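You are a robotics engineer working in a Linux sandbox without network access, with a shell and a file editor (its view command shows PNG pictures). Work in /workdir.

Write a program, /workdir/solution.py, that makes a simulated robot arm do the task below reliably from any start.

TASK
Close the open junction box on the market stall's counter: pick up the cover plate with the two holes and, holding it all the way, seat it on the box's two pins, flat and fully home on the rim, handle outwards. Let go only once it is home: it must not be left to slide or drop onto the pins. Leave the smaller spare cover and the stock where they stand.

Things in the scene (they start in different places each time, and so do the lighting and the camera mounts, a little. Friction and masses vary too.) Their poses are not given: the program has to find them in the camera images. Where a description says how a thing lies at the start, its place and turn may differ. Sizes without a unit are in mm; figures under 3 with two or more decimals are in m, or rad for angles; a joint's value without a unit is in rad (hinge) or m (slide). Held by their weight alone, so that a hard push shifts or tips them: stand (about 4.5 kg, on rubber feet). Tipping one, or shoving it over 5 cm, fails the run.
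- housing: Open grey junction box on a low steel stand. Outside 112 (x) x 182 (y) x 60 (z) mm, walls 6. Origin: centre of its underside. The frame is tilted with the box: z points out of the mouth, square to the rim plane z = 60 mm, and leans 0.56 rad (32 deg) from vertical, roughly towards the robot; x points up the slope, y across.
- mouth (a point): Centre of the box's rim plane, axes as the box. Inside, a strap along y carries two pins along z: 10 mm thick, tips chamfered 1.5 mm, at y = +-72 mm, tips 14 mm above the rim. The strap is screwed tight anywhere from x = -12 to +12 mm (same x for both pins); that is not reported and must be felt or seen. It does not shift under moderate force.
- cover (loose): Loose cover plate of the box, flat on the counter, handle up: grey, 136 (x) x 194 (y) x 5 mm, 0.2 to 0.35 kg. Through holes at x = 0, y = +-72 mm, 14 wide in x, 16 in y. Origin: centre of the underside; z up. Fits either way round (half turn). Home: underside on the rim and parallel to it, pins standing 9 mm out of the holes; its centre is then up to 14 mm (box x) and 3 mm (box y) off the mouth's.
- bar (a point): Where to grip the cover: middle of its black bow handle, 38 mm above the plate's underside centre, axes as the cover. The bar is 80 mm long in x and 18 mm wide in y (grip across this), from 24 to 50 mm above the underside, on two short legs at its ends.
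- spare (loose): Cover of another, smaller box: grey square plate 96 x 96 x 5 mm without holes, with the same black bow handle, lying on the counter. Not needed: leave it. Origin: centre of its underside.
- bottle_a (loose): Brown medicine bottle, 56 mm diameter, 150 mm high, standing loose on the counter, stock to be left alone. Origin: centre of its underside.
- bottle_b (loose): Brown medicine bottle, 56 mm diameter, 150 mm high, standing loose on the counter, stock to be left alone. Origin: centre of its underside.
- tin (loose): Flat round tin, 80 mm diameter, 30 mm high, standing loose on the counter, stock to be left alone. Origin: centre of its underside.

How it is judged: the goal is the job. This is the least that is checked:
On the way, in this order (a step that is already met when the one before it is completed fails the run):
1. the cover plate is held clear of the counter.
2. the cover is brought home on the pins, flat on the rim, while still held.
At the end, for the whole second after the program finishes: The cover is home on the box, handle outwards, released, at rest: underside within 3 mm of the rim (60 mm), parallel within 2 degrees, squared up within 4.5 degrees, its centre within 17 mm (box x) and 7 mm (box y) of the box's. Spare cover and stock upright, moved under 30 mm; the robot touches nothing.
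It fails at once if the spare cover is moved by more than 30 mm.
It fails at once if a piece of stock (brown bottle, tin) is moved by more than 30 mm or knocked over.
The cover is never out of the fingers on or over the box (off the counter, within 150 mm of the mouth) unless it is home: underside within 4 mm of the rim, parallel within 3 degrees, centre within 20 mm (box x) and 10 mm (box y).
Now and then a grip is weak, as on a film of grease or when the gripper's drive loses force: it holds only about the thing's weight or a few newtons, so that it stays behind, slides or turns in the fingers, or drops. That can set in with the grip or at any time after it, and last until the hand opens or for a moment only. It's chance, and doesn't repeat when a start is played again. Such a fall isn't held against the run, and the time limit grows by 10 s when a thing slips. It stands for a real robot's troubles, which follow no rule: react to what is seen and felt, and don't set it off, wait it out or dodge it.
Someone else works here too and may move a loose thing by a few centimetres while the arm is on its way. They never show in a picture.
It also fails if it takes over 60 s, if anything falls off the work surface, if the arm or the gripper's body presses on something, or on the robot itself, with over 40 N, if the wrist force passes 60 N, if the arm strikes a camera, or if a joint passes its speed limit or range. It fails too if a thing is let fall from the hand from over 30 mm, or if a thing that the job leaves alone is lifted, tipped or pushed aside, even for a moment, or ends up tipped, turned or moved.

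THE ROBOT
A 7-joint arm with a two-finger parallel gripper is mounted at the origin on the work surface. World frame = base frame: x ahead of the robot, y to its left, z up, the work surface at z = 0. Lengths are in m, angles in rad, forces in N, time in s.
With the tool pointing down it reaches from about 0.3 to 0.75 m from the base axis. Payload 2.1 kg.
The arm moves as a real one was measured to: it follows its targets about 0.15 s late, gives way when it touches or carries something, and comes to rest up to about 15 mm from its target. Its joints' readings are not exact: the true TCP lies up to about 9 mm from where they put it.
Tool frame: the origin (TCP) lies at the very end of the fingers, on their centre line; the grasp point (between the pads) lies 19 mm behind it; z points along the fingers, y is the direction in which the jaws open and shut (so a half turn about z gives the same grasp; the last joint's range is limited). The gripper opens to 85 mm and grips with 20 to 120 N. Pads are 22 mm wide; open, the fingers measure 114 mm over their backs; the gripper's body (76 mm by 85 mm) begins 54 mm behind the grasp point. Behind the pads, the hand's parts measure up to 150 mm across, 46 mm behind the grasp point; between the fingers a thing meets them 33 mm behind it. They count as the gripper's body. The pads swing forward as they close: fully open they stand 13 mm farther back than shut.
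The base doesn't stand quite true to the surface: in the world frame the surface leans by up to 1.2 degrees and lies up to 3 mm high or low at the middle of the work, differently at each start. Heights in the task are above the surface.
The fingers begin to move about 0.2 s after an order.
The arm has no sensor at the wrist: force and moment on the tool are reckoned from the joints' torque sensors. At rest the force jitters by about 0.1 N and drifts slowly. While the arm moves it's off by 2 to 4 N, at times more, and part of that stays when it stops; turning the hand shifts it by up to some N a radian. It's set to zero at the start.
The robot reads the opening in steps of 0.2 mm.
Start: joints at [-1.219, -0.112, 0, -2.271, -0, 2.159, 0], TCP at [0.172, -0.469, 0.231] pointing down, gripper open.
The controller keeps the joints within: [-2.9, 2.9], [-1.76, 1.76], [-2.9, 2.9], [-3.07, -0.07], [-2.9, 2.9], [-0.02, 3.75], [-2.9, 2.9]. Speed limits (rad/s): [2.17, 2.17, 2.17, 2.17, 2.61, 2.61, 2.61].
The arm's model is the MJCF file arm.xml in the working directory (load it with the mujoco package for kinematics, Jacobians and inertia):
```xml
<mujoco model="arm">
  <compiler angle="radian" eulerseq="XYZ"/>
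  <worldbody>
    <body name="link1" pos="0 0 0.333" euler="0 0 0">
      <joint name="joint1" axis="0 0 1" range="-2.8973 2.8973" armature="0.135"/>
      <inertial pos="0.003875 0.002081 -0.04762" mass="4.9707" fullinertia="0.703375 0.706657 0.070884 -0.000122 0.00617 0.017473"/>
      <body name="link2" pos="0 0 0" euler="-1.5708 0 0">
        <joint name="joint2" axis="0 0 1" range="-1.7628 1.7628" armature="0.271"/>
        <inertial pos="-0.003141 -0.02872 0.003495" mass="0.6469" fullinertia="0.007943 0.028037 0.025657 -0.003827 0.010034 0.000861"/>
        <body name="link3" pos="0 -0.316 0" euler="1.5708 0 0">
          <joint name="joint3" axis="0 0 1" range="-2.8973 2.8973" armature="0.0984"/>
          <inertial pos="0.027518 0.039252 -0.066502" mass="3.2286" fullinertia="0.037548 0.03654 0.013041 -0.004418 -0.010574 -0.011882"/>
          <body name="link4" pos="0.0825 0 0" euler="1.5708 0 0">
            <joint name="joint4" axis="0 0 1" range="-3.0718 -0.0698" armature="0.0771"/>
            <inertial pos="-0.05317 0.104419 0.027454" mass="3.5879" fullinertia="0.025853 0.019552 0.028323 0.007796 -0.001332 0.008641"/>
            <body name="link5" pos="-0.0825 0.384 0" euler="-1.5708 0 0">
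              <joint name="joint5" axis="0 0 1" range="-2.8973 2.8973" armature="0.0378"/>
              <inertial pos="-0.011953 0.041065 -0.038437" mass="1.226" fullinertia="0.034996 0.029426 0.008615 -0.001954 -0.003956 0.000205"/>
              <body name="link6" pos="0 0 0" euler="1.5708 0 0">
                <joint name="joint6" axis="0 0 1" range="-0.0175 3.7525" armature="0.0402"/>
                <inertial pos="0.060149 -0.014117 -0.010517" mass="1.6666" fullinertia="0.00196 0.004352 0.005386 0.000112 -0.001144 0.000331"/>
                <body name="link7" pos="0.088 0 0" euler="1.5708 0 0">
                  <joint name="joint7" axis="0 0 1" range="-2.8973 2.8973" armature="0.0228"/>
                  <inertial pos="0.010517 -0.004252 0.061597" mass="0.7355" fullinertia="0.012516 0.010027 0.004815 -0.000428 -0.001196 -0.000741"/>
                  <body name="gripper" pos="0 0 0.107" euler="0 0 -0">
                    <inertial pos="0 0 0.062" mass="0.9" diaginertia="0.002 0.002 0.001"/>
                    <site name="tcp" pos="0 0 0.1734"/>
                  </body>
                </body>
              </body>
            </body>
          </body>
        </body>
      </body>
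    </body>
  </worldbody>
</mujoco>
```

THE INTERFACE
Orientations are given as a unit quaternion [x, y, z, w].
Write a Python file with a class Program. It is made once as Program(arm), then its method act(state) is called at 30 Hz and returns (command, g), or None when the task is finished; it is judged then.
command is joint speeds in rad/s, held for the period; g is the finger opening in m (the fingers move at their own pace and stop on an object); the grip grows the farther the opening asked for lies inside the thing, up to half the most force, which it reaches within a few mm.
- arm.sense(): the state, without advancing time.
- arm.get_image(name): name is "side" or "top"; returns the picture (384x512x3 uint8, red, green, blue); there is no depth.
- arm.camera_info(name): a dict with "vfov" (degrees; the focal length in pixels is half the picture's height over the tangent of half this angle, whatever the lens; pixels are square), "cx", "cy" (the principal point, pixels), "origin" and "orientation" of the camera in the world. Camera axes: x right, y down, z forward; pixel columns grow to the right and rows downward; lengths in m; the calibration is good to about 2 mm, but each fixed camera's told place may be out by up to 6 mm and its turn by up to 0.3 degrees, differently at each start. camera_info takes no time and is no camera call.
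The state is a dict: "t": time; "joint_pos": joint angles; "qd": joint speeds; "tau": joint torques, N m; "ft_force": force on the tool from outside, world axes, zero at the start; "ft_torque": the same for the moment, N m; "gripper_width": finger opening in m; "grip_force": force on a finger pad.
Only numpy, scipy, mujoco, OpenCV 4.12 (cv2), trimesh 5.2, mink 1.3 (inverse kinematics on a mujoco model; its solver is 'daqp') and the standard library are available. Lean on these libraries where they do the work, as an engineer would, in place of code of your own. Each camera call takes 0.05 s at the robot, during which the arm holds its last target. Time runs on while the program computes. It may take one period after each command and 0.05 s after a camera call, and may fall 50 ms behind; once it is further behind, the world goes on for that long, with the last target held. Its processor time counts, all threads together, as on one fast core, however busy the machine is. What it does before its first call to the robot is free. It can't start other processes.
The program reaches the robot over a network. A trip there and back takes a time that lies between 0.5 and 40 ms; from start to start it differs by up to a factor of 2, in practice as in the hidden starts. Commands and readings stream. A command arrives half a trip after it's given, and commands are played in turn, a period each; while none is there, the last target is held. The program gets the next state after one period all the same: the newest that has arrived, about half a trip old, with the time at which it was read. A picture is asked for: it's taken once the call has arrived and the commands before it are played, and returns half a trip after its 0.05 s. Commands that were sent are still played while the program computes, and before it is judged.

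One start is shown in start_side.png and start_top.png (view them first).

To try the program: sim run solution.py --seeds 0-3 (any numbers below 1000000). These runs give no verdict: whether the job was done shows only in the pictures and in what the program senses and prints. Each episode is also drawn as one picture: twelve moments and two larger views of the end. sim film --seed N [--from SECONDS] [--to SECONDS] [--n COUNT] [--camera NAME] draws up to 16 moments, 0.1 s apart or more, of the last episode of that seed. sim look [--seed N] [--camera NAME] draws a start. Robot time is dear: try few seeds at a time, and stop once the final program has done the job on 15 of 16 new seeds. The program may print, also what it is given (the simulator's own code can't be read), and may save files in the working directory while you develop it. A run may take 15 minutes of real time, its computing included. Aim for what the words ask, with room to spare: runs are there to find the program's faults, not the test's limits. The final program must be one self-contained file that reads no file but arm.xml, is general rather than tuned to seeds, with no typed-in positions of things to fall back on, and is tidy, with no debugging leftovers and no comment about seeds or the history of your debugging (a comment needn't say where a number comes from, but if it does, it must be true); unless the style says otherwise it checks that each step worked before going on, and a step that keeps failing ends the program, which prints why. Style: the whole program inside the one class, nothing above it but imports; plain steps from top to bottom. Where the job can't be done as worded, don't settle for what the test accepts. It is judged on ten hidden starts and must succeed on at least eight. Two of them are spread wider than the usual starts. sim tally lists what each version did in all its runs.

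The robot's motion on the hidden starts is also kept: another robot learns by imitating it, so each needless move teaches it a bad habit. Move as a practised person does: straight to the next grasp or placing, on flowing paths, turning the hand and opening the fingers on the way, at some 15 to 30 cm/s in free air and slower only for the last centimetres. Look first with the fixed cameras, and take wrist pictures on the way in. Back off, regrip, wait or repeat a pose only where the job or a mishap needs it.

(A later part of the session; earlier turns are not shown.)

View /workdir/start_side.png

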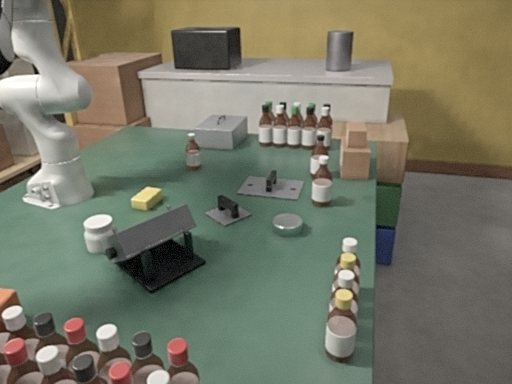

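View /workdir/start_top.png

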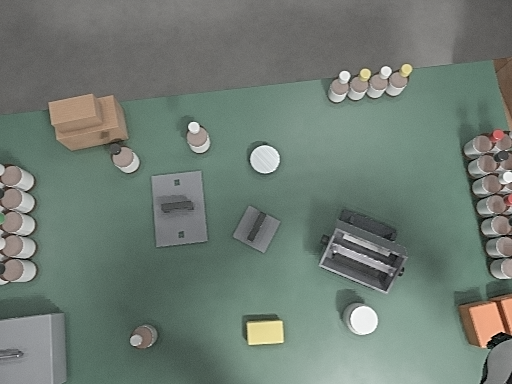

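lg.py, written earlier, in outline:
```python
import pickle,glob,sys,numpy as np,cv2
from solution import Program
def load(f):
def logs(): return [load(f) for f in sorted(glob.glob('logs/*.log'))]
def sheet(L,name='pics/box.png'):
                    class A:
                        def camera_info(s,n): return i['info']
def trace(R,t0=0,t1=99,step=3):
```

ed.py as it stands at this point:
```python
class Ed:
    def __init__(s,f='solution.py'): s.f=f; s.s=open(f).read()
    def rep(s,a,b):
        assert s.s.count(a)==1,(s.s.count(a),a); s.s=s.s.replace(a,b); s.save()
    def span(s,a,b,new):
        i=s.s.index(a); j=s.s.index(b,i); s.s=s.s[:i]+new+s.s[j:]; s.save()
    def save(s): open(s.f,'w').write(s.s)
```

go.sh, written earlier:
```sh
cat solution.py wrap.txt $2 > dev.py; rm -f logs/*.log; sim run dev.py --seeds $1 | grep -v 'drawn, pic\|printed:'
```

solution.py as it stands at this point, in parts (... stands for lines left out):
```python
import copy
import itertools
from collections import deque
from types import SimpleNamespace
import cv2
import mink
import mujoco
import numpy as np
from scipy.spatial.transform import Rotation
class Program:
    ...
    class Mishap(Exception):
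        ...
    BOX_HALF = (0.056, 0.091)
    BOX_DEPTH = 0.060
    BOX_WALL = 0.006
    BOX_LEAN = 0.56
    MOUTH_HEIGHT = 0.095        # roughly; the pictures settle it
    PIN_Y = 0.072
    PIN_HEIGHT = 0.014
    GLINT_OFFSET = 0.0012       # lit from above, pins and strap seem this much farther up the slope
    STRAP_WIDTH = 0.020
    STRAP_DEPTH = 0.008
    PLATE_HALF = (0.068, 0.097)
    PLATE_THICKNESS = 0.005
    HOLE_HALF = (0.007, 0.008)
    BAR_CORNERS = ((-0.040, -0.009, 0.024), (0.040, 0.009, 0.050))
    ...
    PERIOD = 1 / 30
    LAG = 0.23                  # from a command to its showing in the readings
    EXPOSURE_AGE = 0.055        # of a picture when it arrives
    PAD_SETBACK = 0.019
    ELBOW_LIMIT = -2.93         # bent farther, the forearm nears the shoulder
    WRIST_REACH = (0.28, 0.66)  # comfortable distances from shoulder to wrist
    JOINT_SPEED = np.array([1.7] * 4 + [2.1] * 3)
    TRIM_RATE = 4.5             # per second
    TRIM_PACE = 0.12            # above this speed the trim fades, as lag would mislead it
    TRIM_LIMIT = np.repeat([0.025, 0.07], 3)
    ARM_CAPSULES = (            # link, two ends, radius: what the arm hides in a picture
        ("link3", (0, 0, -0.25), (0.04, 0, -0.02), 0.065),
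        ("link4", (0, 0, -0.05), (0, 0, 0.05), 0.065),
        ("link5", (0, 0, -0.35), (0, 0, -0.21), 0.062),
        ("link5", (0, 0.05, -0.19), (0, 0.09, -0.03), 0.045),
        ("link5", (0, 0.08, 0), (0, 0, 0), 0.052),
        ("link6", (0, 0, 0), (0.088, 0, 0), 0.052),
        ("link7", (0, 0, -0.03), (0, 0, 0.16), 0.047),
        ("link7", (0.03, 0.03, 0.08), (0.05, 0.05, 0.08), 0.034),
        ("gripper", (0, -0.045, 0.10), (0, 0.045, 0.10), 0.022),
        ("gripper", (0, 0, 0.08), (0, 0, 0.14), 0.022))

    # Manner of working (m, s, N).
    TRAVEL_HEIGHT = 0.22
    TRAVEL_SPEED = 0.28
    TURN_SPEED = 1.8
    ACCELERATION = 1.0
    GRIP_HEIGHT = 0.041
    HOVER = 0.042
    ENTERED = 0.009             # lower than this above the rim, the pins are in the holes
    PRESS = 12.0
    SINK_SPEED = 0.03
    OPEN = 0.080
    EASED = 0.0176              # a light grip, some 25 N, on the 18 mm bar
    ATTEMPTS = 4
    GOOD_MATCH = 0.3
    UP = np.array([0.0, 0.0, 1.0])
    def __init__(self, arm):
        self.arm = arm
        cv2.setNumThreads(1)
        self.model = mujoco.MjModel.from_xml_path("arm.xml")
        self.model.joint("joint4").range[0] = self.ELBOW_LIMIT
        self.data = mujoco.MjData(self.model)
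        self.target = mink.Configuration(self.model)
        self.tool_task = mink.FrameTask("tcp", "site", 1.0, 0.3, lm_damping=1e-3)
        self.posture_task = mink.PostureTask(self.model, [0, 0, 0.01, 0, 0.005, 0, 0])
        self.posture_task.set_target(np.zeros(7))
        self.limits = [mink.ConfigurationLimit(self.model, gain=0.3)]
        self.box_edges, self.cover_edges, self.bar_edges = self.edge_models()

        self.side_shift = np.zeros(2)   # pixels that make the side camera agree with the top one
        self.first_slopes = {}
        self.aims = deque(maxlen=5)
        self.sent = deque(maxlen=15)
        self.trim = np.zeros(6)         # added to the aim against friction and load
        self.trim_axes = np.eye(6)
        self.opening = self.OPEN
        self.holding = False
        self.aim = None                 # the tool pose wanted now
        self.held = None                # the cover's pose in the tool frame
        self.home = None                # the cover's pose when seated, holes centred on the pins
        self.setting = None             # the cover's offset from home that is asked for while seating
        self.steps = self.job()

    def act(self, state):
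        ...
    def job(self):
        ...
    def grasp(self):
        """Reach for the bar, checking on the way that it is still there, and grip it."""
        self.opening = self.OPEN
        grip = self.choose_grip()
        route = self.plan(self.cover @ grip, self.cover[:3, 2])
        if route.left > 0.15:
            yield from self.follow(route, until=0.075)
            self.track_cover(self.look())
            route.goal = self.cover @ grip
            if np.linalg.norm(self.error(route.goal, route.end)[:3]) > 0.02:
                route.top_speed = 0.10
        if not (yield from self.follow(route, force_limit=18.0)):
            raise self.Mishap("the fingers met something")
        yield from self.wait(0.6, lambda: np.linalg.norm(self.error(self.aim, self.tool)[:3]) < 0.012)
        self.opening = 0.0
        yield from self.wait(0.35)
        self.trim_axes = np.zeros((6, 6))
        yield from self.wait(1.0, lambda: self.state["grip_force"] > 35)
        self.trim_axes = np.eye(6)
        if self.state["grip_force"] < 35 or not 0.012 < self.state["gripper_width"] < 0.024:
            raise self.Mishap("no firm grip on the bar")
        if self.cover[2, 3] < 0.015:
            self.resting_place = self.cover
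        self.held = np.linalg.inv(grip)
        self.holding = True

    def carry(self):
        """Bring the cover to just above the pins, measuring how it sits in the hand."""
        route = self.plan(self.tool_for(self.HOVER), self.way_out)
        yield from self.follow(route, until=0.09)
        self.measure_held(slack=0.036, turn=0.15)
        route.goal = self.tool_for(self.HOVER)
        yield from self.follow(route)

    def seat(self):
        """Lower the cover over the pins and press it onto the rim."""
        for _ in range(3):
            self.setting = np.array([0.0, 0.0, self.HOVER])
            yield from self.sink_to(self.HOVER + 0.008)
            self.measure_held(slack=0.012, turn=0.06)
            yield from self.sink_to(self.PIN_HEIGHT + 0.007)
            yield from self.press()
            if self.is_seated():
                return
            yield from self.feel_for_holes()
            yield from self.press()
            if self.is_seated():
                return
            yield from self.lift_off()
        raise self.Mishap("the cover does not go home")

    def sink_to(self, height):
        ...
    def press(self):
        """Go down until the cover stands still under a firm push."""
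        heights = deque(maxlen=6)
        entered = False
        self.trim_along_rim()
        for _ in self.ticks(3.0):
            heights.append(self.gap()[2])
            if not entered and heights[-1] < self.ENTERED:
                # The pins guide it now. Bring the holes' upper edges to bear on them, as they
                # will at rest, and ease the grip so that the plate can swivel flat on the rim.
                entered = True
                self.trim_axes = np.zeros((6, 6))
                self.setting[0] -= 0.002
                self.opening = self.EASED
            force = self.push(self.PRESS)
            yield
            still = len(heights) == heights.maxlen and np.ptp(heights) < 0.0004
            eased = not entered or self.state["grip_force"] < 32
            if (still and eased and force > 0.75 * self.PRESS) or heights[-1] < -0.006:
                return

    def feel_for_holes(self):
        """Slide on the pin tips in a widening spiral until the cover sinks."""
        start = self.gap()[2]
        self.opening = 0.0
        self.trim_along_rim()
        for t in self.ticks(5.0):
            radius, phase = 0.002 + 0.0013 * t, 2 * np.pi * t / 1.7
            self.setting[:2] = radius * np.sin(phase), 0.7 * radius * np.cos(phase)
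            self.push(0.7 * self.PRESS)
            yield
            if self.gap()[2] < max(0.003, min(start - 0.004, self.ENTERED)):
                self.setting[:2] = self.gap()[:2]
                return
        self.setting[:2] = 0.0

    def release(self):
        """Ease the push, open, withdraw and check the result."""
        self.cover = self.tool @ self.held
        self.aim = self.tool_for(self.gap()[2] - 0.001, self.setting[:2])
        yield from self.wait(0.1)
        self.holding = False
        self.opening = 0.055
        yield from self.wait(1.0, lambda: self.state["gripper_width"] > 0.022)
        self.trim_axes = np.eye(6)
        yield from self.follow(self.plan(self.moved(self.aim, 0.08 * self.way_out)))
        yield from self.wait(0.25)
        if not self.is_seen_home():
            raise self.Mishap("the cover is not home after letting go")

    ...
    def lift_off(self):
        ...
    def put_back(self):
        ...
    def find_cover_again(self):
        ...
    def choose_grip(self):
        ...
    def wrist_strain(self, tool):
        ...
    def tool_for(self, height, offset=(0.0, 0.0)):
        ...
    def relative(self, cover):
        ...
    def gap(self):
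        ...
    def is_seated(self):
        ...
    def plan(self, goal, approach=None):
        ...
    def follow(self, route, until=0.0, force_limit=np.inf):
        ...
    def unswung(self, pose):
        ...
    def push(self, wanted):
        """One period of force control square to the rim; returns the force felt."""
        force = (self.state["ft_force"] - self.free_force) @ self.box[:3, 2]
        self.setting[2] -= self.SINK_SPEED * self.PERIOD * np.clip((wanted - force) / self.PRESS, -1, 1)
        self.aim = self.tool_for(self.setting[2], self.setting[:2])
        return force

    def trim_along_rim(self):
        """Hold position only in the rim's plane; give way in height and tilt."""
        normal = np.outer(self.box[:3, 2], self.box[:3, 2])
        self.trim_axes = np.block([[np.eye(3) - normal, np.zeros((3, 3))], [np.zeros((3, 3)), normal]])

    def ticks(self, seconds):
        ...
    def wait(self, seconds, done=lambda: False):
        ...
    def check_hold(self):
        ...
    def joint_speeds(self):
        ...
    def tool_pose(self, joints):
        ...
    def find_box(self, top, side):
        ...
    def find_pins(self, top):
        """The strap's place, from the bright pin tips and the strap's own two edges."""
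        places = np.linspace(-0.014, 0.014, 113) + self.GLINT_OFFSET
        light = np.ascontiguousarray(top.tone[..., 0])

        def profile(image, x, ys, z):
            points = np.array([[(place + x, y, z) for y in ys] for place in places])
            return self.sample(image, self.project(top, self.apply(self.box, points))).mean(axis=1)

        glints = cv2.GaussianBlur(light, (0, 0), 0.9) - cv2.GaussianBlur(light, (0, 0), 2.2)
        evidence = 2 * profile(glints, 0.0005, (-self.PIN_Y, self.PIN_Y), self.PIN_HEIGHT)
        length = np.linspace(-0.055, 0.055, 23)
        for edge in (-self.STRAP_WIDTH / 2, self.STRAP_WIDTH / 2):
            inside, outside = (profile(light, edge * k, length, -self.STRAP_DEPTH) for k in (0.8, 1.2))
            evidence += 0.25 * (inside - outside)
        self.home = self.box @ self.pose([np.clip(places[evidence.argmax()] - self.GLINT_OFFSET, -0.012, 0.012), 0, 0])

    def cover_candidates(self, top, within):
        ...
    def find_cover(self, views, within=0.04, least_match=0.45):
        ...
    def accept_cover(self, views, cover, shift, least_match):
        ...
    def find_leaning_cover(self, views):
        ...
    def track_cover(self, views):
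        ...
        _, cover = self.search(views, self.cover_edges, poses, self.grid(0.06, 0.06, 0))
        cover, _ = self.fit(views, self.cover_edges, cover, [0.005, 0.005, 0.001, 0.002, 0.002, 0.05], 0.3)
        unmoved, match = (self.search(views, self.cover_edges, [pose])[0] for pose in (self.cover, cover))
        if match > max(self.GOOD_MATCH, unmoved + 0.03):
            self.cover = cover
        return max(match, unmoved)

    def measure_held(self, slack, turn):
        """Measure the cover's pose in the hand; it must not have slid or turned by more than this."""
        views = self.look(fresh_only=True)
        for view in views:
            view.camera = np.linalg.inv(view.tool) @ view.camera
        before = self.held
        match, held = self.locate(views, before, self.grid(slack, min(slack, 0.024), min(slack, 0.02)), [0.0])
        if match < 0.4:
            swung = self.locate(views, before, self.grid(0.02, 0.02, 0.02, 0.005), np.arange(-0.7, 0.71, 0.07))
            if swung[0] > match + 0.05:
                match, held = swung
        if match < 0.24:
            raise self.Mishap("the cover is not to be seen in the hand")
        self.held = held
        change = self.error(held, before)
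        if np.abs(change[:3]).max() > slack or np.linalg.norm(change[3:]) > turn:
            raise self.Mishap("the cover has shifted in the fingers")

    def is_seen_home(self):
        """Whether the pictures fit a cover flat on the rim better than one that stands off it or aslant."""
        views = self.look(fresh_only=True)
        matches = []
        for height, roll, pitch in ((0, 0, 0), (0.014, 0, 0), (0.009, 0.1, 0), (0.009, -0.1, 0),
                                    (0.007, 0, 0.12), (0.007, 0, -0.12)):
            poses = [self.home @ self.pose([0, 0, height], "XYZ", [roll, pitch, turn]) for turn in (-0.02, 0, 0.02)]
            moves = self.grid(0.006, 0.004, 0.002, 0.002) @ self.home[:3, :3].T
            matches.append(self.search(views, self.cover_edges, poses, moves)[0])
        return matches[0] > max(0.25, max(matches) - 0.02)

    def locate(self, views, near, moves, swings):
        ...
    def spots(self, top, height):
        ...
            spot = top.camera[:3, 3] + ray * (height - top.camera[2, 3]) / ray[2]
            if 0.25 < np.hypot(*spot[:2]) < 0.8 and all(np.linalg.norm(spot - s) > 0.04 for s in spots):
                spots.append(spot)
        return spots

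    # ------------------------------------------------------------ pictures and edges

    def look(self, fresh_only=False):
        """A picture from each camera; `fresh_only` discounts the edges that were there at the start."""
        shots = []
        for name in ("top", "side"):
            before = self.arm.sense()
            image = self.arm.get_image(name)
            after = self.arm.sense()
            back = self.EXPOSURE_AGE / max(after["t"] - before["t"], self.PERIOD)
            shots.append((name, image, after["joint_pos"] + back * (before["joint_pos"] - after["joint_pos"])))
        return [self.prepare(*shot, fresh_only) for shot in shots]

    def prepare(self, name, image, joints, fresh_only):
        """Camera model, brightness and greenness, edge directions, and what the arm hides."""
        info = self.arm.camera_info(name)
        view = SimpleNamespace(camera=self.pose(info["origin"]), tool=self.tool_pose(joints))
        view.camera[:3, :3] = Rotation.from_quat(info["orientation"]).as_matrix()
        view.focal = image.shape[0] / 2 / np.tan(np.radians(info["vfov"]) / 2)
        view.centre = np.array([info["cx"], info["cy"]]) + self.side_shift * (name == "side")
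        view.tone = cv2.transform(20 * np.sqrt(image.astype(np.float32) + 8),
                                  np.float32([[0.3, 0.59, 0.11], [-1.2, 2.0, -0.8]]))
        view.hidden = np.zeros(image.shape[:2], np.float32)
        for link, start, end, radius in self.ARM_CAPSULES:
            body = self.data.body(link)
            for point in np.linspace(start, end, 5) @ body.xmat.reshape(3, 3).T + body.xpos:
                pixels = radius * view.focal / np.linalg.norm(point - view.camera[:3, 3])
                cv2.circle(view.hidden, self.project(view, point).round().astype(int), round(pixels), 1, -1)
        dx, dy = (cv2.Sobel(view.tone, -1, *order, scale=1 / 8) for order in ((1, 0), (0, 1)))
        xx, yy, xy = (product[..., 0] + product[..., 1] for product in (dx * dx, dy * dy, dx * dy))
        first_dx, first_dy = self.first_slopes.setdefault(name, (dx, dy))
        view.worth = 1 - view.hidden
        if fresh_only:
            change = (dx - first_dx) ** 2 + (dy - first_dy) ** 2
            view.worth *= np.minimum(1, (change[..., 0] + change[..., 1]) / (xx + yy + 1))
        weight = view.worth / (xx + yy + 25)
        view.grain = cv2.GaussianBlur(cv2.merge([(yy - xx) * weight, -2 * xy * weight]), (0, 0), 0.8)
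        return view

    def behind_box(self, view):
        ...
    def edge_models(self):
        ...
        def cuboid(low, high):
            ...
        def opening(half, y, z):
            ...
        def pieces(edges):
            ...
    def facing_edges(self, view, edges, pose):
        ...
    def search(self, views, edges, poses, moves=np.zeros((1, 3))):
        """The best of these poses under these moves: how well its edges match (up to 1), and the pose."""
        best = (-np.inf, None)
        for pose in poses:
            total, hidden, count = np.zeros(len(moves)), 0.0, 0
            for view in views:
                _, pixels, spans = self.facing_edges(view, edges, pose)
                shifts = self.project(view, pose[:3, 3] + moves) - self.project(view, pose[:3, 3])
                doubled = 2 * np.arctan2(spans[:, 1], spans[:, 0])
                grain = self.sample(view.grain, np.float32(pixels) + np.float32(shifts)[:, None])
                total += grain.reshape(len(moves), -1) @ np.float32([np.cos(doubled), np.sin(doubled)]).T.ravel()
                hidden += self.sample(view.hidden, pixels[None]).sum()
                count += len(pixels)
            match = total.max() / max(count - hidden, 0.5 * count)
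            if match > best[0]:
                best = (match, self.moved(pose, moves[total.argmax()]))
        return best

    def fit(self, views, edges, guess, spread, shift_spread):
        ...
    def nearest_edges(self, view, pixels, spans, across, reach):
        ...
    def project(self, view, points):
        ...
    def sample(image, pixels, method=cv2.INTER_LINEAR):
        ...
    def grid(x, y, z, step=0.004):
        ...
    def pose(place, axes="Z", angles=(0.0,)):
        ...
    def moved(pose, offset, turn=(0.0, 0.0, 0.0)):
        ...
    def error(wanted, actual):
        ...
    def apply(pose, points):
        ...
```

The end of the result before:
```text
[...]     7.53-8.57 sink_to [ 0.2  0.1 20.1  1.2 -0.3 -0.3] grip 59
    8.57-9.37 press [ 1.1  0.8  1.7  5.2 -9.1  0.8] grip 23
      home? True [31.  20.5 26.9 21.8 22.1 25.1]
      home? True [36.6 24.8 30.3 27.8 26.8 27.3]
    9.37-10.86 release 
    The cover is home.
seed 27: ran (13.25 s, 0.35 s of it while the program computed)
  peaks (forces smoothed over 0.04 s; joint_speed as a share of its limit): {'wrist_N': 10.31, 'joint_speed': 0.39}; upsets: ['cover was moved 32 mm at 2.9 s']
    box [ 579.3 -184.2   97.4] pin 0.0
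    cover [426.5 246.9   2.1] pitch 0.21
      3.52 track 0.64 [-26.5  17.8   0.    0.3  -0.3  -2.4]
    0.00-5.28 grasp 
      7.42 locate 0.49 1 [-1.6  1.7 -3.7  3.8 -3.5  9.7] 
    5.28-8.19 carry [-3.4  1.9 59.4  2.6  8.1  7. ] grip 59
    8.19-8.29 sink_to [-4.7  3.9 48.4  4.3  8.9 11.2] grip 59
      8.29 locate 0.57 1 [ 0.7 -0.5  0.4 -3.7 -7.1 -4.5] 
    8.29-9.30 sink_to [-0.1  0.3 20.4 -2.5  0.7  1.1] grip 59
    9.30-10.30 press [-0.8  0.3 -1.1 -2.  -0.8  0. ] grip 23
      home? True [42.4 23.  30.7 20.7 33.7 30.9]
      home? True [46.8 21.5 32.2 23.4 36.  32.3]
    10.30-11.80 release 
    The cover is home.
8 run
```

```bash
cd /workdir; sim tally; cat > mq.py <<'E'
from lg import *
im=np.full((900,1500,3),255,np.uint8)
for n,R in enumerate(logs()[:8]):
    T=[x for k,x in R if k=='t'];t=np.array([x['t'] for x in T]);p=np.array([x['tool'][:3,3] for x in T]);q=np.array([x['joint_pos'] for x in T])
    i=[k for k,x in enumerate(T) if x['tag']=='carry'][0];j=i+np.argmax(p[i:,2]>p[i,2]+.13)
    rad=p[i,:2]/np.linalg.norm(p[i,:2]);d=p[i:j+1]-p[i]
    print('radial drift at 20,40,70,100,130:',np.interp([.02,.04,.07,.1,.13],np.maximum.accumulate(d[:,2]),d[:,:2]@rad)*1e3,'q4min %.2f q5 %.2f q7 %.2f'%(q[:,3].min(),abs(q[:,4]).max(),abs(q[:,6]).max()))
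    if n<4:
        v=np.linalg.norm(np.diff(p,axis=0),axis=1)/np.maximum(np.diff(t),1e-3);y0=215+n*225
        for s in(0,.15,.3):cv2.line(im,(0,int(y0-s*550)),(900,int(y0-s*550)),(200,200,200))
        cv2.polylines(im,[np.c_[t[1:]*60,y0-v*550].astype(np.int32)],0,(0,0,200))
        cv2.polylines(im,[np.c_[1200-p[:,1]*600,y0-p[:,2]*600].astype(np.int32)],0,(200,0,0))
cv2.imwrite('pics/box.png',im)
E
python mq.py
```

View /workdir/pics/box.png

```text
version 1, grab.py: 12 runs, on seeds 0-11; peak wrist force 0 N, highest fall 0 mm, largest shift of a thing to be left alone 0 mm
version 2, proto.py: 2 runs, on seeds 0,3; peak wrist force 22 N, highest fall 0 mm, largest shift of a thing to be left alone 0 mm
version 3, dev.py: 4 runs, on seeds 1-4; peak wrist force 25 N, highest fall 0 mm, largest shift of a thing to be left alone 0 mm
version 4, dev.py: 12 runs, on seeds 3,5-15; peak wrist force 19 N, highest fall 0 mm, largest shift of a thing to be left alone 0 mm
version 5, dev.py: 6 runs, on seeds 6,12,15-18; peak wrist force 15 N, highest fall 51 mm, largest shift of a thing to be left alone 0 mm
version 6, dev.py: 1 runs, on seeds 18; peak wrist force 11 N, highest fall 0 mm, largest shift of a thing to be left alone 0 mm
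version 7, dev.py: 4 runs, on seeds 6,10,16-17; peak wrist force 15 N, highest fall 115 mm, largest shift of a thing to be left alone 0 mm
version 8, dev.py: 4 runs, on seeds 6,10,16-17; peak wrist force 27 N, highest fall 111 mm, largest shift of a thing to be left alone 3 mm
version 9, dev.py: 8 runs, on seeds 20-27; peak wrist force 17 N, highest fall 0 mm, largest shift of a thing to be left alone 0 mm
The program as it stands hasn't run.
radial drift at 20,40,70,100,130: [ 8.3 11.7 12.2  9.4  4.3] q4min -2.62 q5 0.17 q7 0.94
radial drift at 20,40,70,100,130: [ 8.  10.7 10.9  7.8  2.1] q4min -2.83 q5 0.66 q7 0.92
radial drift at 20,40,70,100,130: [ 7.7 10.2 10.6  8.1  2.7] q4min -2.52 q5 0.55 q7 0.95
radial drift at 20,40,70,100,130: [11.  14.9 16.5 14.   8.1] q4min -2.71 q5 0.34 q7 1.27
radial drift at 20,40,70,100,130: [ 8.2 11.6 13.8 12.   6.2] q4min -2.66 q5 0.34 q7 1.17
radial drift at 20,40,70,100,130: [ 8.2 11.1 12.   9.5  3.8] q4min -2.60 q5 0.29 q7 0.68
radial drift at 20,40,70,100,130: [ 9.2 12.6 14.1 11.5  5.3] q4min -2.81 q5 0.61 q7 0.86
radial drift at 20,40,70,100,130: [ 7.8 10.5 11.8 10.2  5.1] q4min -2.75 q5 0.15 q7 0.38
```

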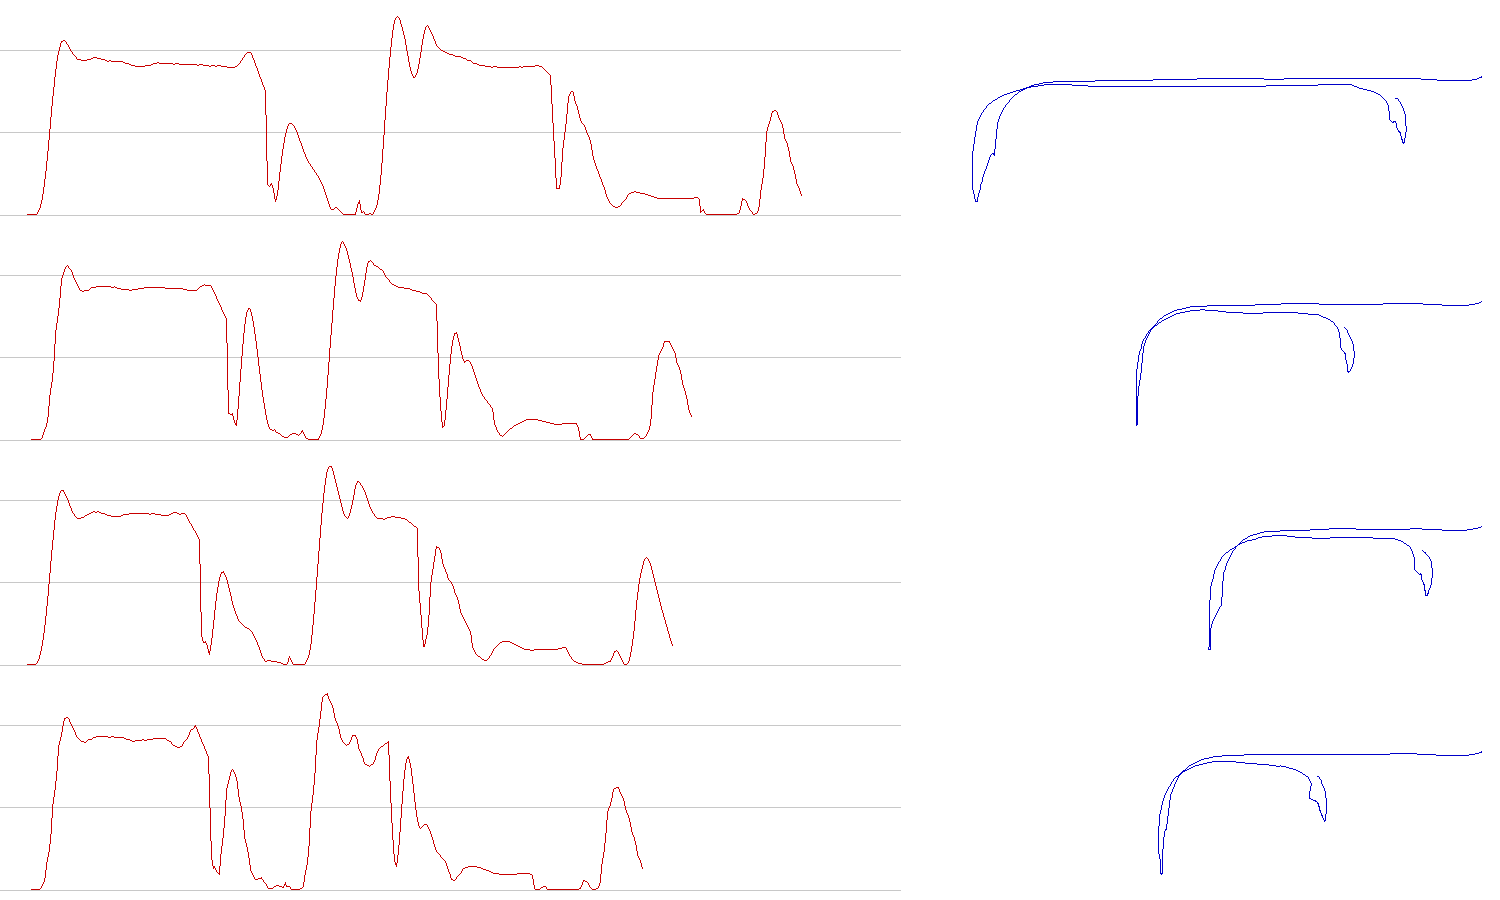

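```bash
cd /workdir; python - <<'E'
from ed import Ed
e=Ed()
e.span('    def look(self','    def prepare(','''    def look(self, fresh_only=False):
        return [self.shoot("top", fresh_only), self.shoot("side", fresh_only)]

    def look_on_the_way(self, route, distance, fresh_only=False):
        """Both pictures, a little apart on the route so that the arm does not come to a stop."""
        yield from self.follow(route, until=distance + 0.03)
        top = self.shoot("top", fresh_only)
        yield from self.follow(route, until=distance)
        return [top, self.shoot("side", fresh_only)]

    def shoot(self, name, fresh_only):
        """One picture; `fresh_only` discounts the edges that were already there at the start."""
        before = self.arm.sense()
        image = self.arm.get_image(name)
        after = self.arm.sense()
        back = self.EXPOSURE_AGE / max(after["t"] - before["t"], self.PERIOD)
        joints = after["joint_pos"] + back * (before["joint_pos"] - after["joint_pos"])
        return self.prepare(name, image, joints, fresh_only)

''')
e.rep('''            yield from self.follow(route, until=0.075)
            self.track_cover(self.look())
''','''            views = yield from self.look_on_the_way(route, 0.06)
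            self.track_cover(views)
''')
e.rep('''        yield from self.follow(route, until=0.09)
        self.measure_held(slack''','''        views = yield from self.look_on_the_way(route, 0.07, fresh_only=True)
        self.measure_held(views, slack''')
e.rep('self.measure_held(slack=0.012','self.measure_held(self.look(fresh_only=True), slack=0.012')
e.rep('def measure_held(self, slack','def measure_held(self, views, slack')
e.rep('''        views = self.look(fresh_only=True)
        for view in views:''','''        for view in views:''')
e.rep('ACCELERATION = 1.0','ACCELERATION = 0.6');e.rep('TRAVEL_SPEED = 0.28','TRAVEL_SPEED = 0.27')
e.rep('''        self.trim_axes = np.zeros((6, 6))
        yield from self.wait(1.0, lambda: self.state["grip_force"] > 35)
        self.trim_axes = np.eye(6)
''','''        self.trim_axes = np.zeros((6, 6))       # give way as the fingers meet the bar
        yield from self.wait(1.0, lambda: self.state["grip_force"] > 35)
        self.reset_trim()
''')
e.rep('''> 0.022)
        self.trim_axes = np.eye(6)
''','''> 0.022)
        self.reset_trim()
''')
e.rep('''        self.opening = 0.0
        self.trim_axes = np.eye(6)
''','''        self.opening = 0.0
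        self.reset_trim()
''')
e.rep('''        self.holding = False
        self.trim_axes = np.eye(6)
''','''        self.holding = False
        self.reset_trim()
''')
e.rep('''        self.trim = np.zeros(6)         # added to the aim against friction and load
        self.trim_axes = np.eye(6)
''','''        self.reset_trim()
''')
e.rep('''    def trim_along_rim''','''    def reset_trim(self):
        """Start the trim (added to the aim against friction and load) afresh, as when the arm turns back."""
        self.trim = np.zeros(6)
        self.trim_axes = np.eye(6)

    def trim_along_rim''')
e.rep('max(0.25, max(matches)','max(0.2, max(matches)')
e.rep("0.0012       # lit from above, pins and strap seem this much farther up the slope","0.0016       # the pins' bright tips seem about this much farther up the slope")
e.rep('profile(glints, 0.0005,','profile(glints, 0.0,')
e.rep('''        self.first_slopes = {}
        self.aims = deque(maxlen=5)
        self.sent = deque(maxlen=15)
''','''        self.first_slopes = {}          # each camera's first picture, as gradients
        self.aims = deque(maxlen=5)     # latest aims, averaged for smoothness
        self.sent = deque(maxlen=15)    # latest targets sent, with their times
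''')
E
cat > x4.txt <<'E'
_R=Program
class Program(_R):
    n=0
    def measure_held(s,v,slack,turn):
        super().measure_held(v,slack,turn)
        if int(round(s.box[0,3]*100))==44 and slack<.02 and not s.n: s.n=1; raise s.Mishap('INJECTED shift')
    def act(s,st):
        r=super().act(st)
        if r and s.holding and s.n<6:
            k=int(round(s.box[0,3]*100))
            if k==54 and (s.tool[1,3]<.2 or s.n): s.n+=1; return r[0],.0184
            if k==50 and (s.gap()[2]<.018 and abs(s.gap()[1])<.01 or s.n): s.n+=1; return r[0],(.0184 if s.n<4 else .03)
        return r
    def check_hold(s):
        if s.n==6 and int(round(s.box[0,3]*100))==50 and s.holding: s.n=7; s.holding=False; raise s.Mishap('INJECTED loss')
        super().check_hold()
E
sh go.sh 10,21,22,23 x4.txt; python mq.py
```

View /workdir/pics/box.png

```text
seed 10: ran (26.85 s, 3.23 s of it while the program computed)
  peaks (forces smoothed over 0.04 s; joint_speed as a share of its limit): {'wrist_N': 10.7, 'joint_speed': 0.38}
    box [ 538.5 -255.9   96.3] pin -6.8
    cover [504.  322.9   2.6] pitch 0.21
      4.31 track 0.60 [0. 0. 0. 0. 0. 0.]
    0.00-5.69 grasp 
    Mishap at 7.6 s: the cover slipped out of the fingers.
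    7.62-8.32 put_back 
      8.32 track 0.11 [0. 0. 0. 0. 0. 0.]
      home? False [6.  6.1 5.2 5.4 6.8 5.4]
    8.32-12.09 find_cover_again 
    cover [481.8 120.4  32.9] pitch 0.21
      17.83 track 0.61 [0. 0. 0. 0. 0. 0.]
    12.09-19.19 grasp 
      21.16 locate 0.59 1 [-1.1  1.1 -0.   3.8 -3.4 -0.7] 
    19.19-21.82 carry [-5.8  4.7 59.4 10.4  9.6  2.5] grip 59
    21.82-21.93 sink_to [-5.5  6.6 49.1 12.2  9.6  4.7] grip 59
      21.93 locate 0.61 1 [-1.6  0.6 -0.5 -4.7 -3.6 -1.5] 
    21.93-22.92 sink_to [-0.3  1.1 20.3  1.6  1.3 -0.5] grip 59
    22.92-23.85 press [ 0.3  0.7  0.2  1.9 -2.2  2.2] grip 23
      home? True [40.9 29.5 31.8 29.4 31.2 37.1]
      home? True [46.5 28.8 32.6 31.2 34.4 37.1]
    23.85-25.42 release 
    The cover is home.
seed 21: ran (17.58 s, 0.62 s of it while the program computed)
  peaks (forces smoothed over 0.04 s; joint_speed as a share of its limit): {'wrist_N': 16.91, 'joint_speed': 0.51}
    box [ 501.1 -214.7  100.8] pin -8.0
    cover [558.1  61.8   0.7] pitch 0.21
      3.52 track 0.56 [0. 0. 0. 0. 0. 0.]
    0.00-4.90 grasp 
      6.72 locate 0.49 1 [ 4.7  5.  -3.  11.5 -8.8 10.4] 
    4.90-7.36 carry [-2.8  0.8 64.5 12.   5.4 28.1] grip 60
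    7.36-7.53 sink_to [-6.7  4.7 49.  12.3  2.9 26.9] grip 60
      7.53 locate 0.53 1 [-0.4  3.6  0.7  4.8  7.3 -9.5] 
    7.53-8.45 sink_to [-0.2  1.4 20.9 -0.3  0.4  1.7] grip 60
    Mishap at 8.8 s: INJECTED loss.
    8.75-9.25 put_back 
      9.25 track 0.07 [0. 0. 0. 0. 0. 0.]
      home? True [34.4 12.3 21.4 16.  22.7 20.3]
    9.25-9.25 find_cover_again 
    cover [ 495.2 -211.1   96.6] pitch 0.21
    9.25-11.34 grasp 
      11.71 locate 0.36 1 [ -2.8   8.6  -1.   -0.4 -11.4  -5. ] 
      11.71 locate 0.36 21 [ -2.5   8.5  -0.5  -4.3 -14.2  -3.5] 
    11.34-12.45 carry [  7.6   4.5  65.8   1.  -11.5   2.5] grip 58
    12.45-12.68 sink_to [-16.    2.2  49.9  -2.1  27.4   2.8] grip 58
      12.68 locate 0.50 1 [ 2.5 -0.9 -0.5  1.9 -0.9  6.6] 
    12.68-13.57 sink_to [-0.9 -0.1 20.1  6.8  3.  13.6] grip 58
    13.57-14.57 press [ 0.1 -0.2  0.   1.4 -2.2  1.5] grip 29
      home? True [33.3 13.6 20.3 17.8 22.4 21.8]
      home? True [33.7 12.1 20.2 15.8 22.  20.4]
    14.57-16.14 release 
    The cover is home.
seed 22: ran (23.18 s, 0.42 s of it while the program computed)
  peaks (forces smoothed over 0.04 s; joint_speed as a share of its limit): {'wrist_N': 15.35, 'joint_speed': 0.6}
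    box [ 437.7 -253.9   99. ] pin -9.5
    cover [632.9 106.2  -1.4] pitch 0.21
      3.82 track 0.62 [0. 0. 0. 0. 0. 0.]
    0.00-5.21 grasp 
      7.58 locate 0.50 1 [-7.5 -1.9 -2.3  2.3 12.6 -1.5] 
    5.21-8.21 carry [-2.7  6.8 64.3  5.1 -4.3 -6.4] grip 64
    8.21-8.38 sink_to [-4.2  5.4 48.   3.7 -0.1 -3.4] grip 64
      8.38 locate 0.43 1 [ 0.5 -0.2  0.1  2.5  9.6  1.3] 
    Mishap at 8.4 s: INJECTED shift.
    8.38-8.38 lift_off [-3.7  5.3 48.1  6.2  9.6 -2. ] grip 64
    8.38-13.41 put_back 
      13.41 track 0.60 [ 4.1  3.9 -0.4  0.5  0.3 -9.7]
    13.41-13.41 find_cover_again 
    cover [637.  110.2  -1.8] pitch 0.21
    13.41-15.17 grasp 
      17.53 locate 0.56 1 [-2.1 -1.9  2.3  1.5 -5.7 -7. ] 
    15.17-18.20 carry [-3.7  6.9 63.   6.6 -3.1 -8.7] grip 59
    18.20-18.33 sink_to [-4.3  5.6 49.7  5.2  0.  -5.5] grip 59
      18.33 locate 0.47 1 [ 1.9 -0.3  0.2 -3.2 -0.   1.8] 
    18.33-19.30 sink_to [ 0.3  0.6 21.   1.8 -0.6 -0.3] grip 59
    19.30-20.17 press [  1.6   0.7   1.3   3.9 -11.    0.7] grip 23
      home? True [30.2 15.5 19.9 15.4 21.3 23.1]
      home? True [36.3 18.  24.  21.  25.1 27.2]
    20.17-21.73 release 
    The cover is home.
seed 23: ran (15.17 s, 0.33 s of it while the program computed)
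  peaks (forces smoothed over 0.04 s; joint_speed as a share of its limit): {'wrist_N': 9.29, 'joint_speed': 0.56}; upsets: ['cover was moved 27 mm at 3.7 s']
    box [ 511.8 -346.8  102.3] pin 0.2
    cover [622.5 359.   -2.7] pitch 0.21
      4.53 track 0.48 [21.3 17.1 -0.2  0.4  0.3 -0.7]
    0.00-6.04 grasp 
      9.44 locate 0.51 1 [ -4.7  -3.7   0.8 -10.7   8.4  -4.1] 
    6.04-10.07 carry [ -4.4   5.3  63.3  -0.7   7.  -21. ] grip 58
    10.07-10.20 sink_to [ -4.8   8.1  48.    0.3   7.6 -20.9] grip 58
      10.20 locate 0.51 1 [ 0.5  0.7 -0.  -0.8  1.8 -6.2] 
    10.20-11.17 sink_to [-0.   0.7 20.6  0.   0.4 -0.9] grip 58
    11.17-12.17 press [-0.6  0.  -0.8  0.2 -2.   0.9] grip 30
      home? True [41.2 23.4 27.4 28.5 32.6 30.5]
      home? True [46.3 21.9 30.  29.2 34.4 31.7]
    12.17-13.73 release 
    The cover is home.
4 run
radial drift at 20,40,70,100,130: [ 7.5  9.4  8.5  5.2 -0.2] q4min -2.62 q5 0.17 q7 0.94
radial drift at 20,40,70,100,130: [ 6.8  7.7  6.3  2.7 -3. ] q4min -2.69 q5 0.27 q7 0.42
radial drift at 20,40,70,100,130: [ 7.   8.2  6.8  3.2 -2.2] q4min -2.83 q5 0.68 q7 0.93
radial drift at 20,40,70,100,130: [ 6.9  9.4 10.2  7.5  1.8] q4min -2.71 q5 0.34 q7 1.28
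```

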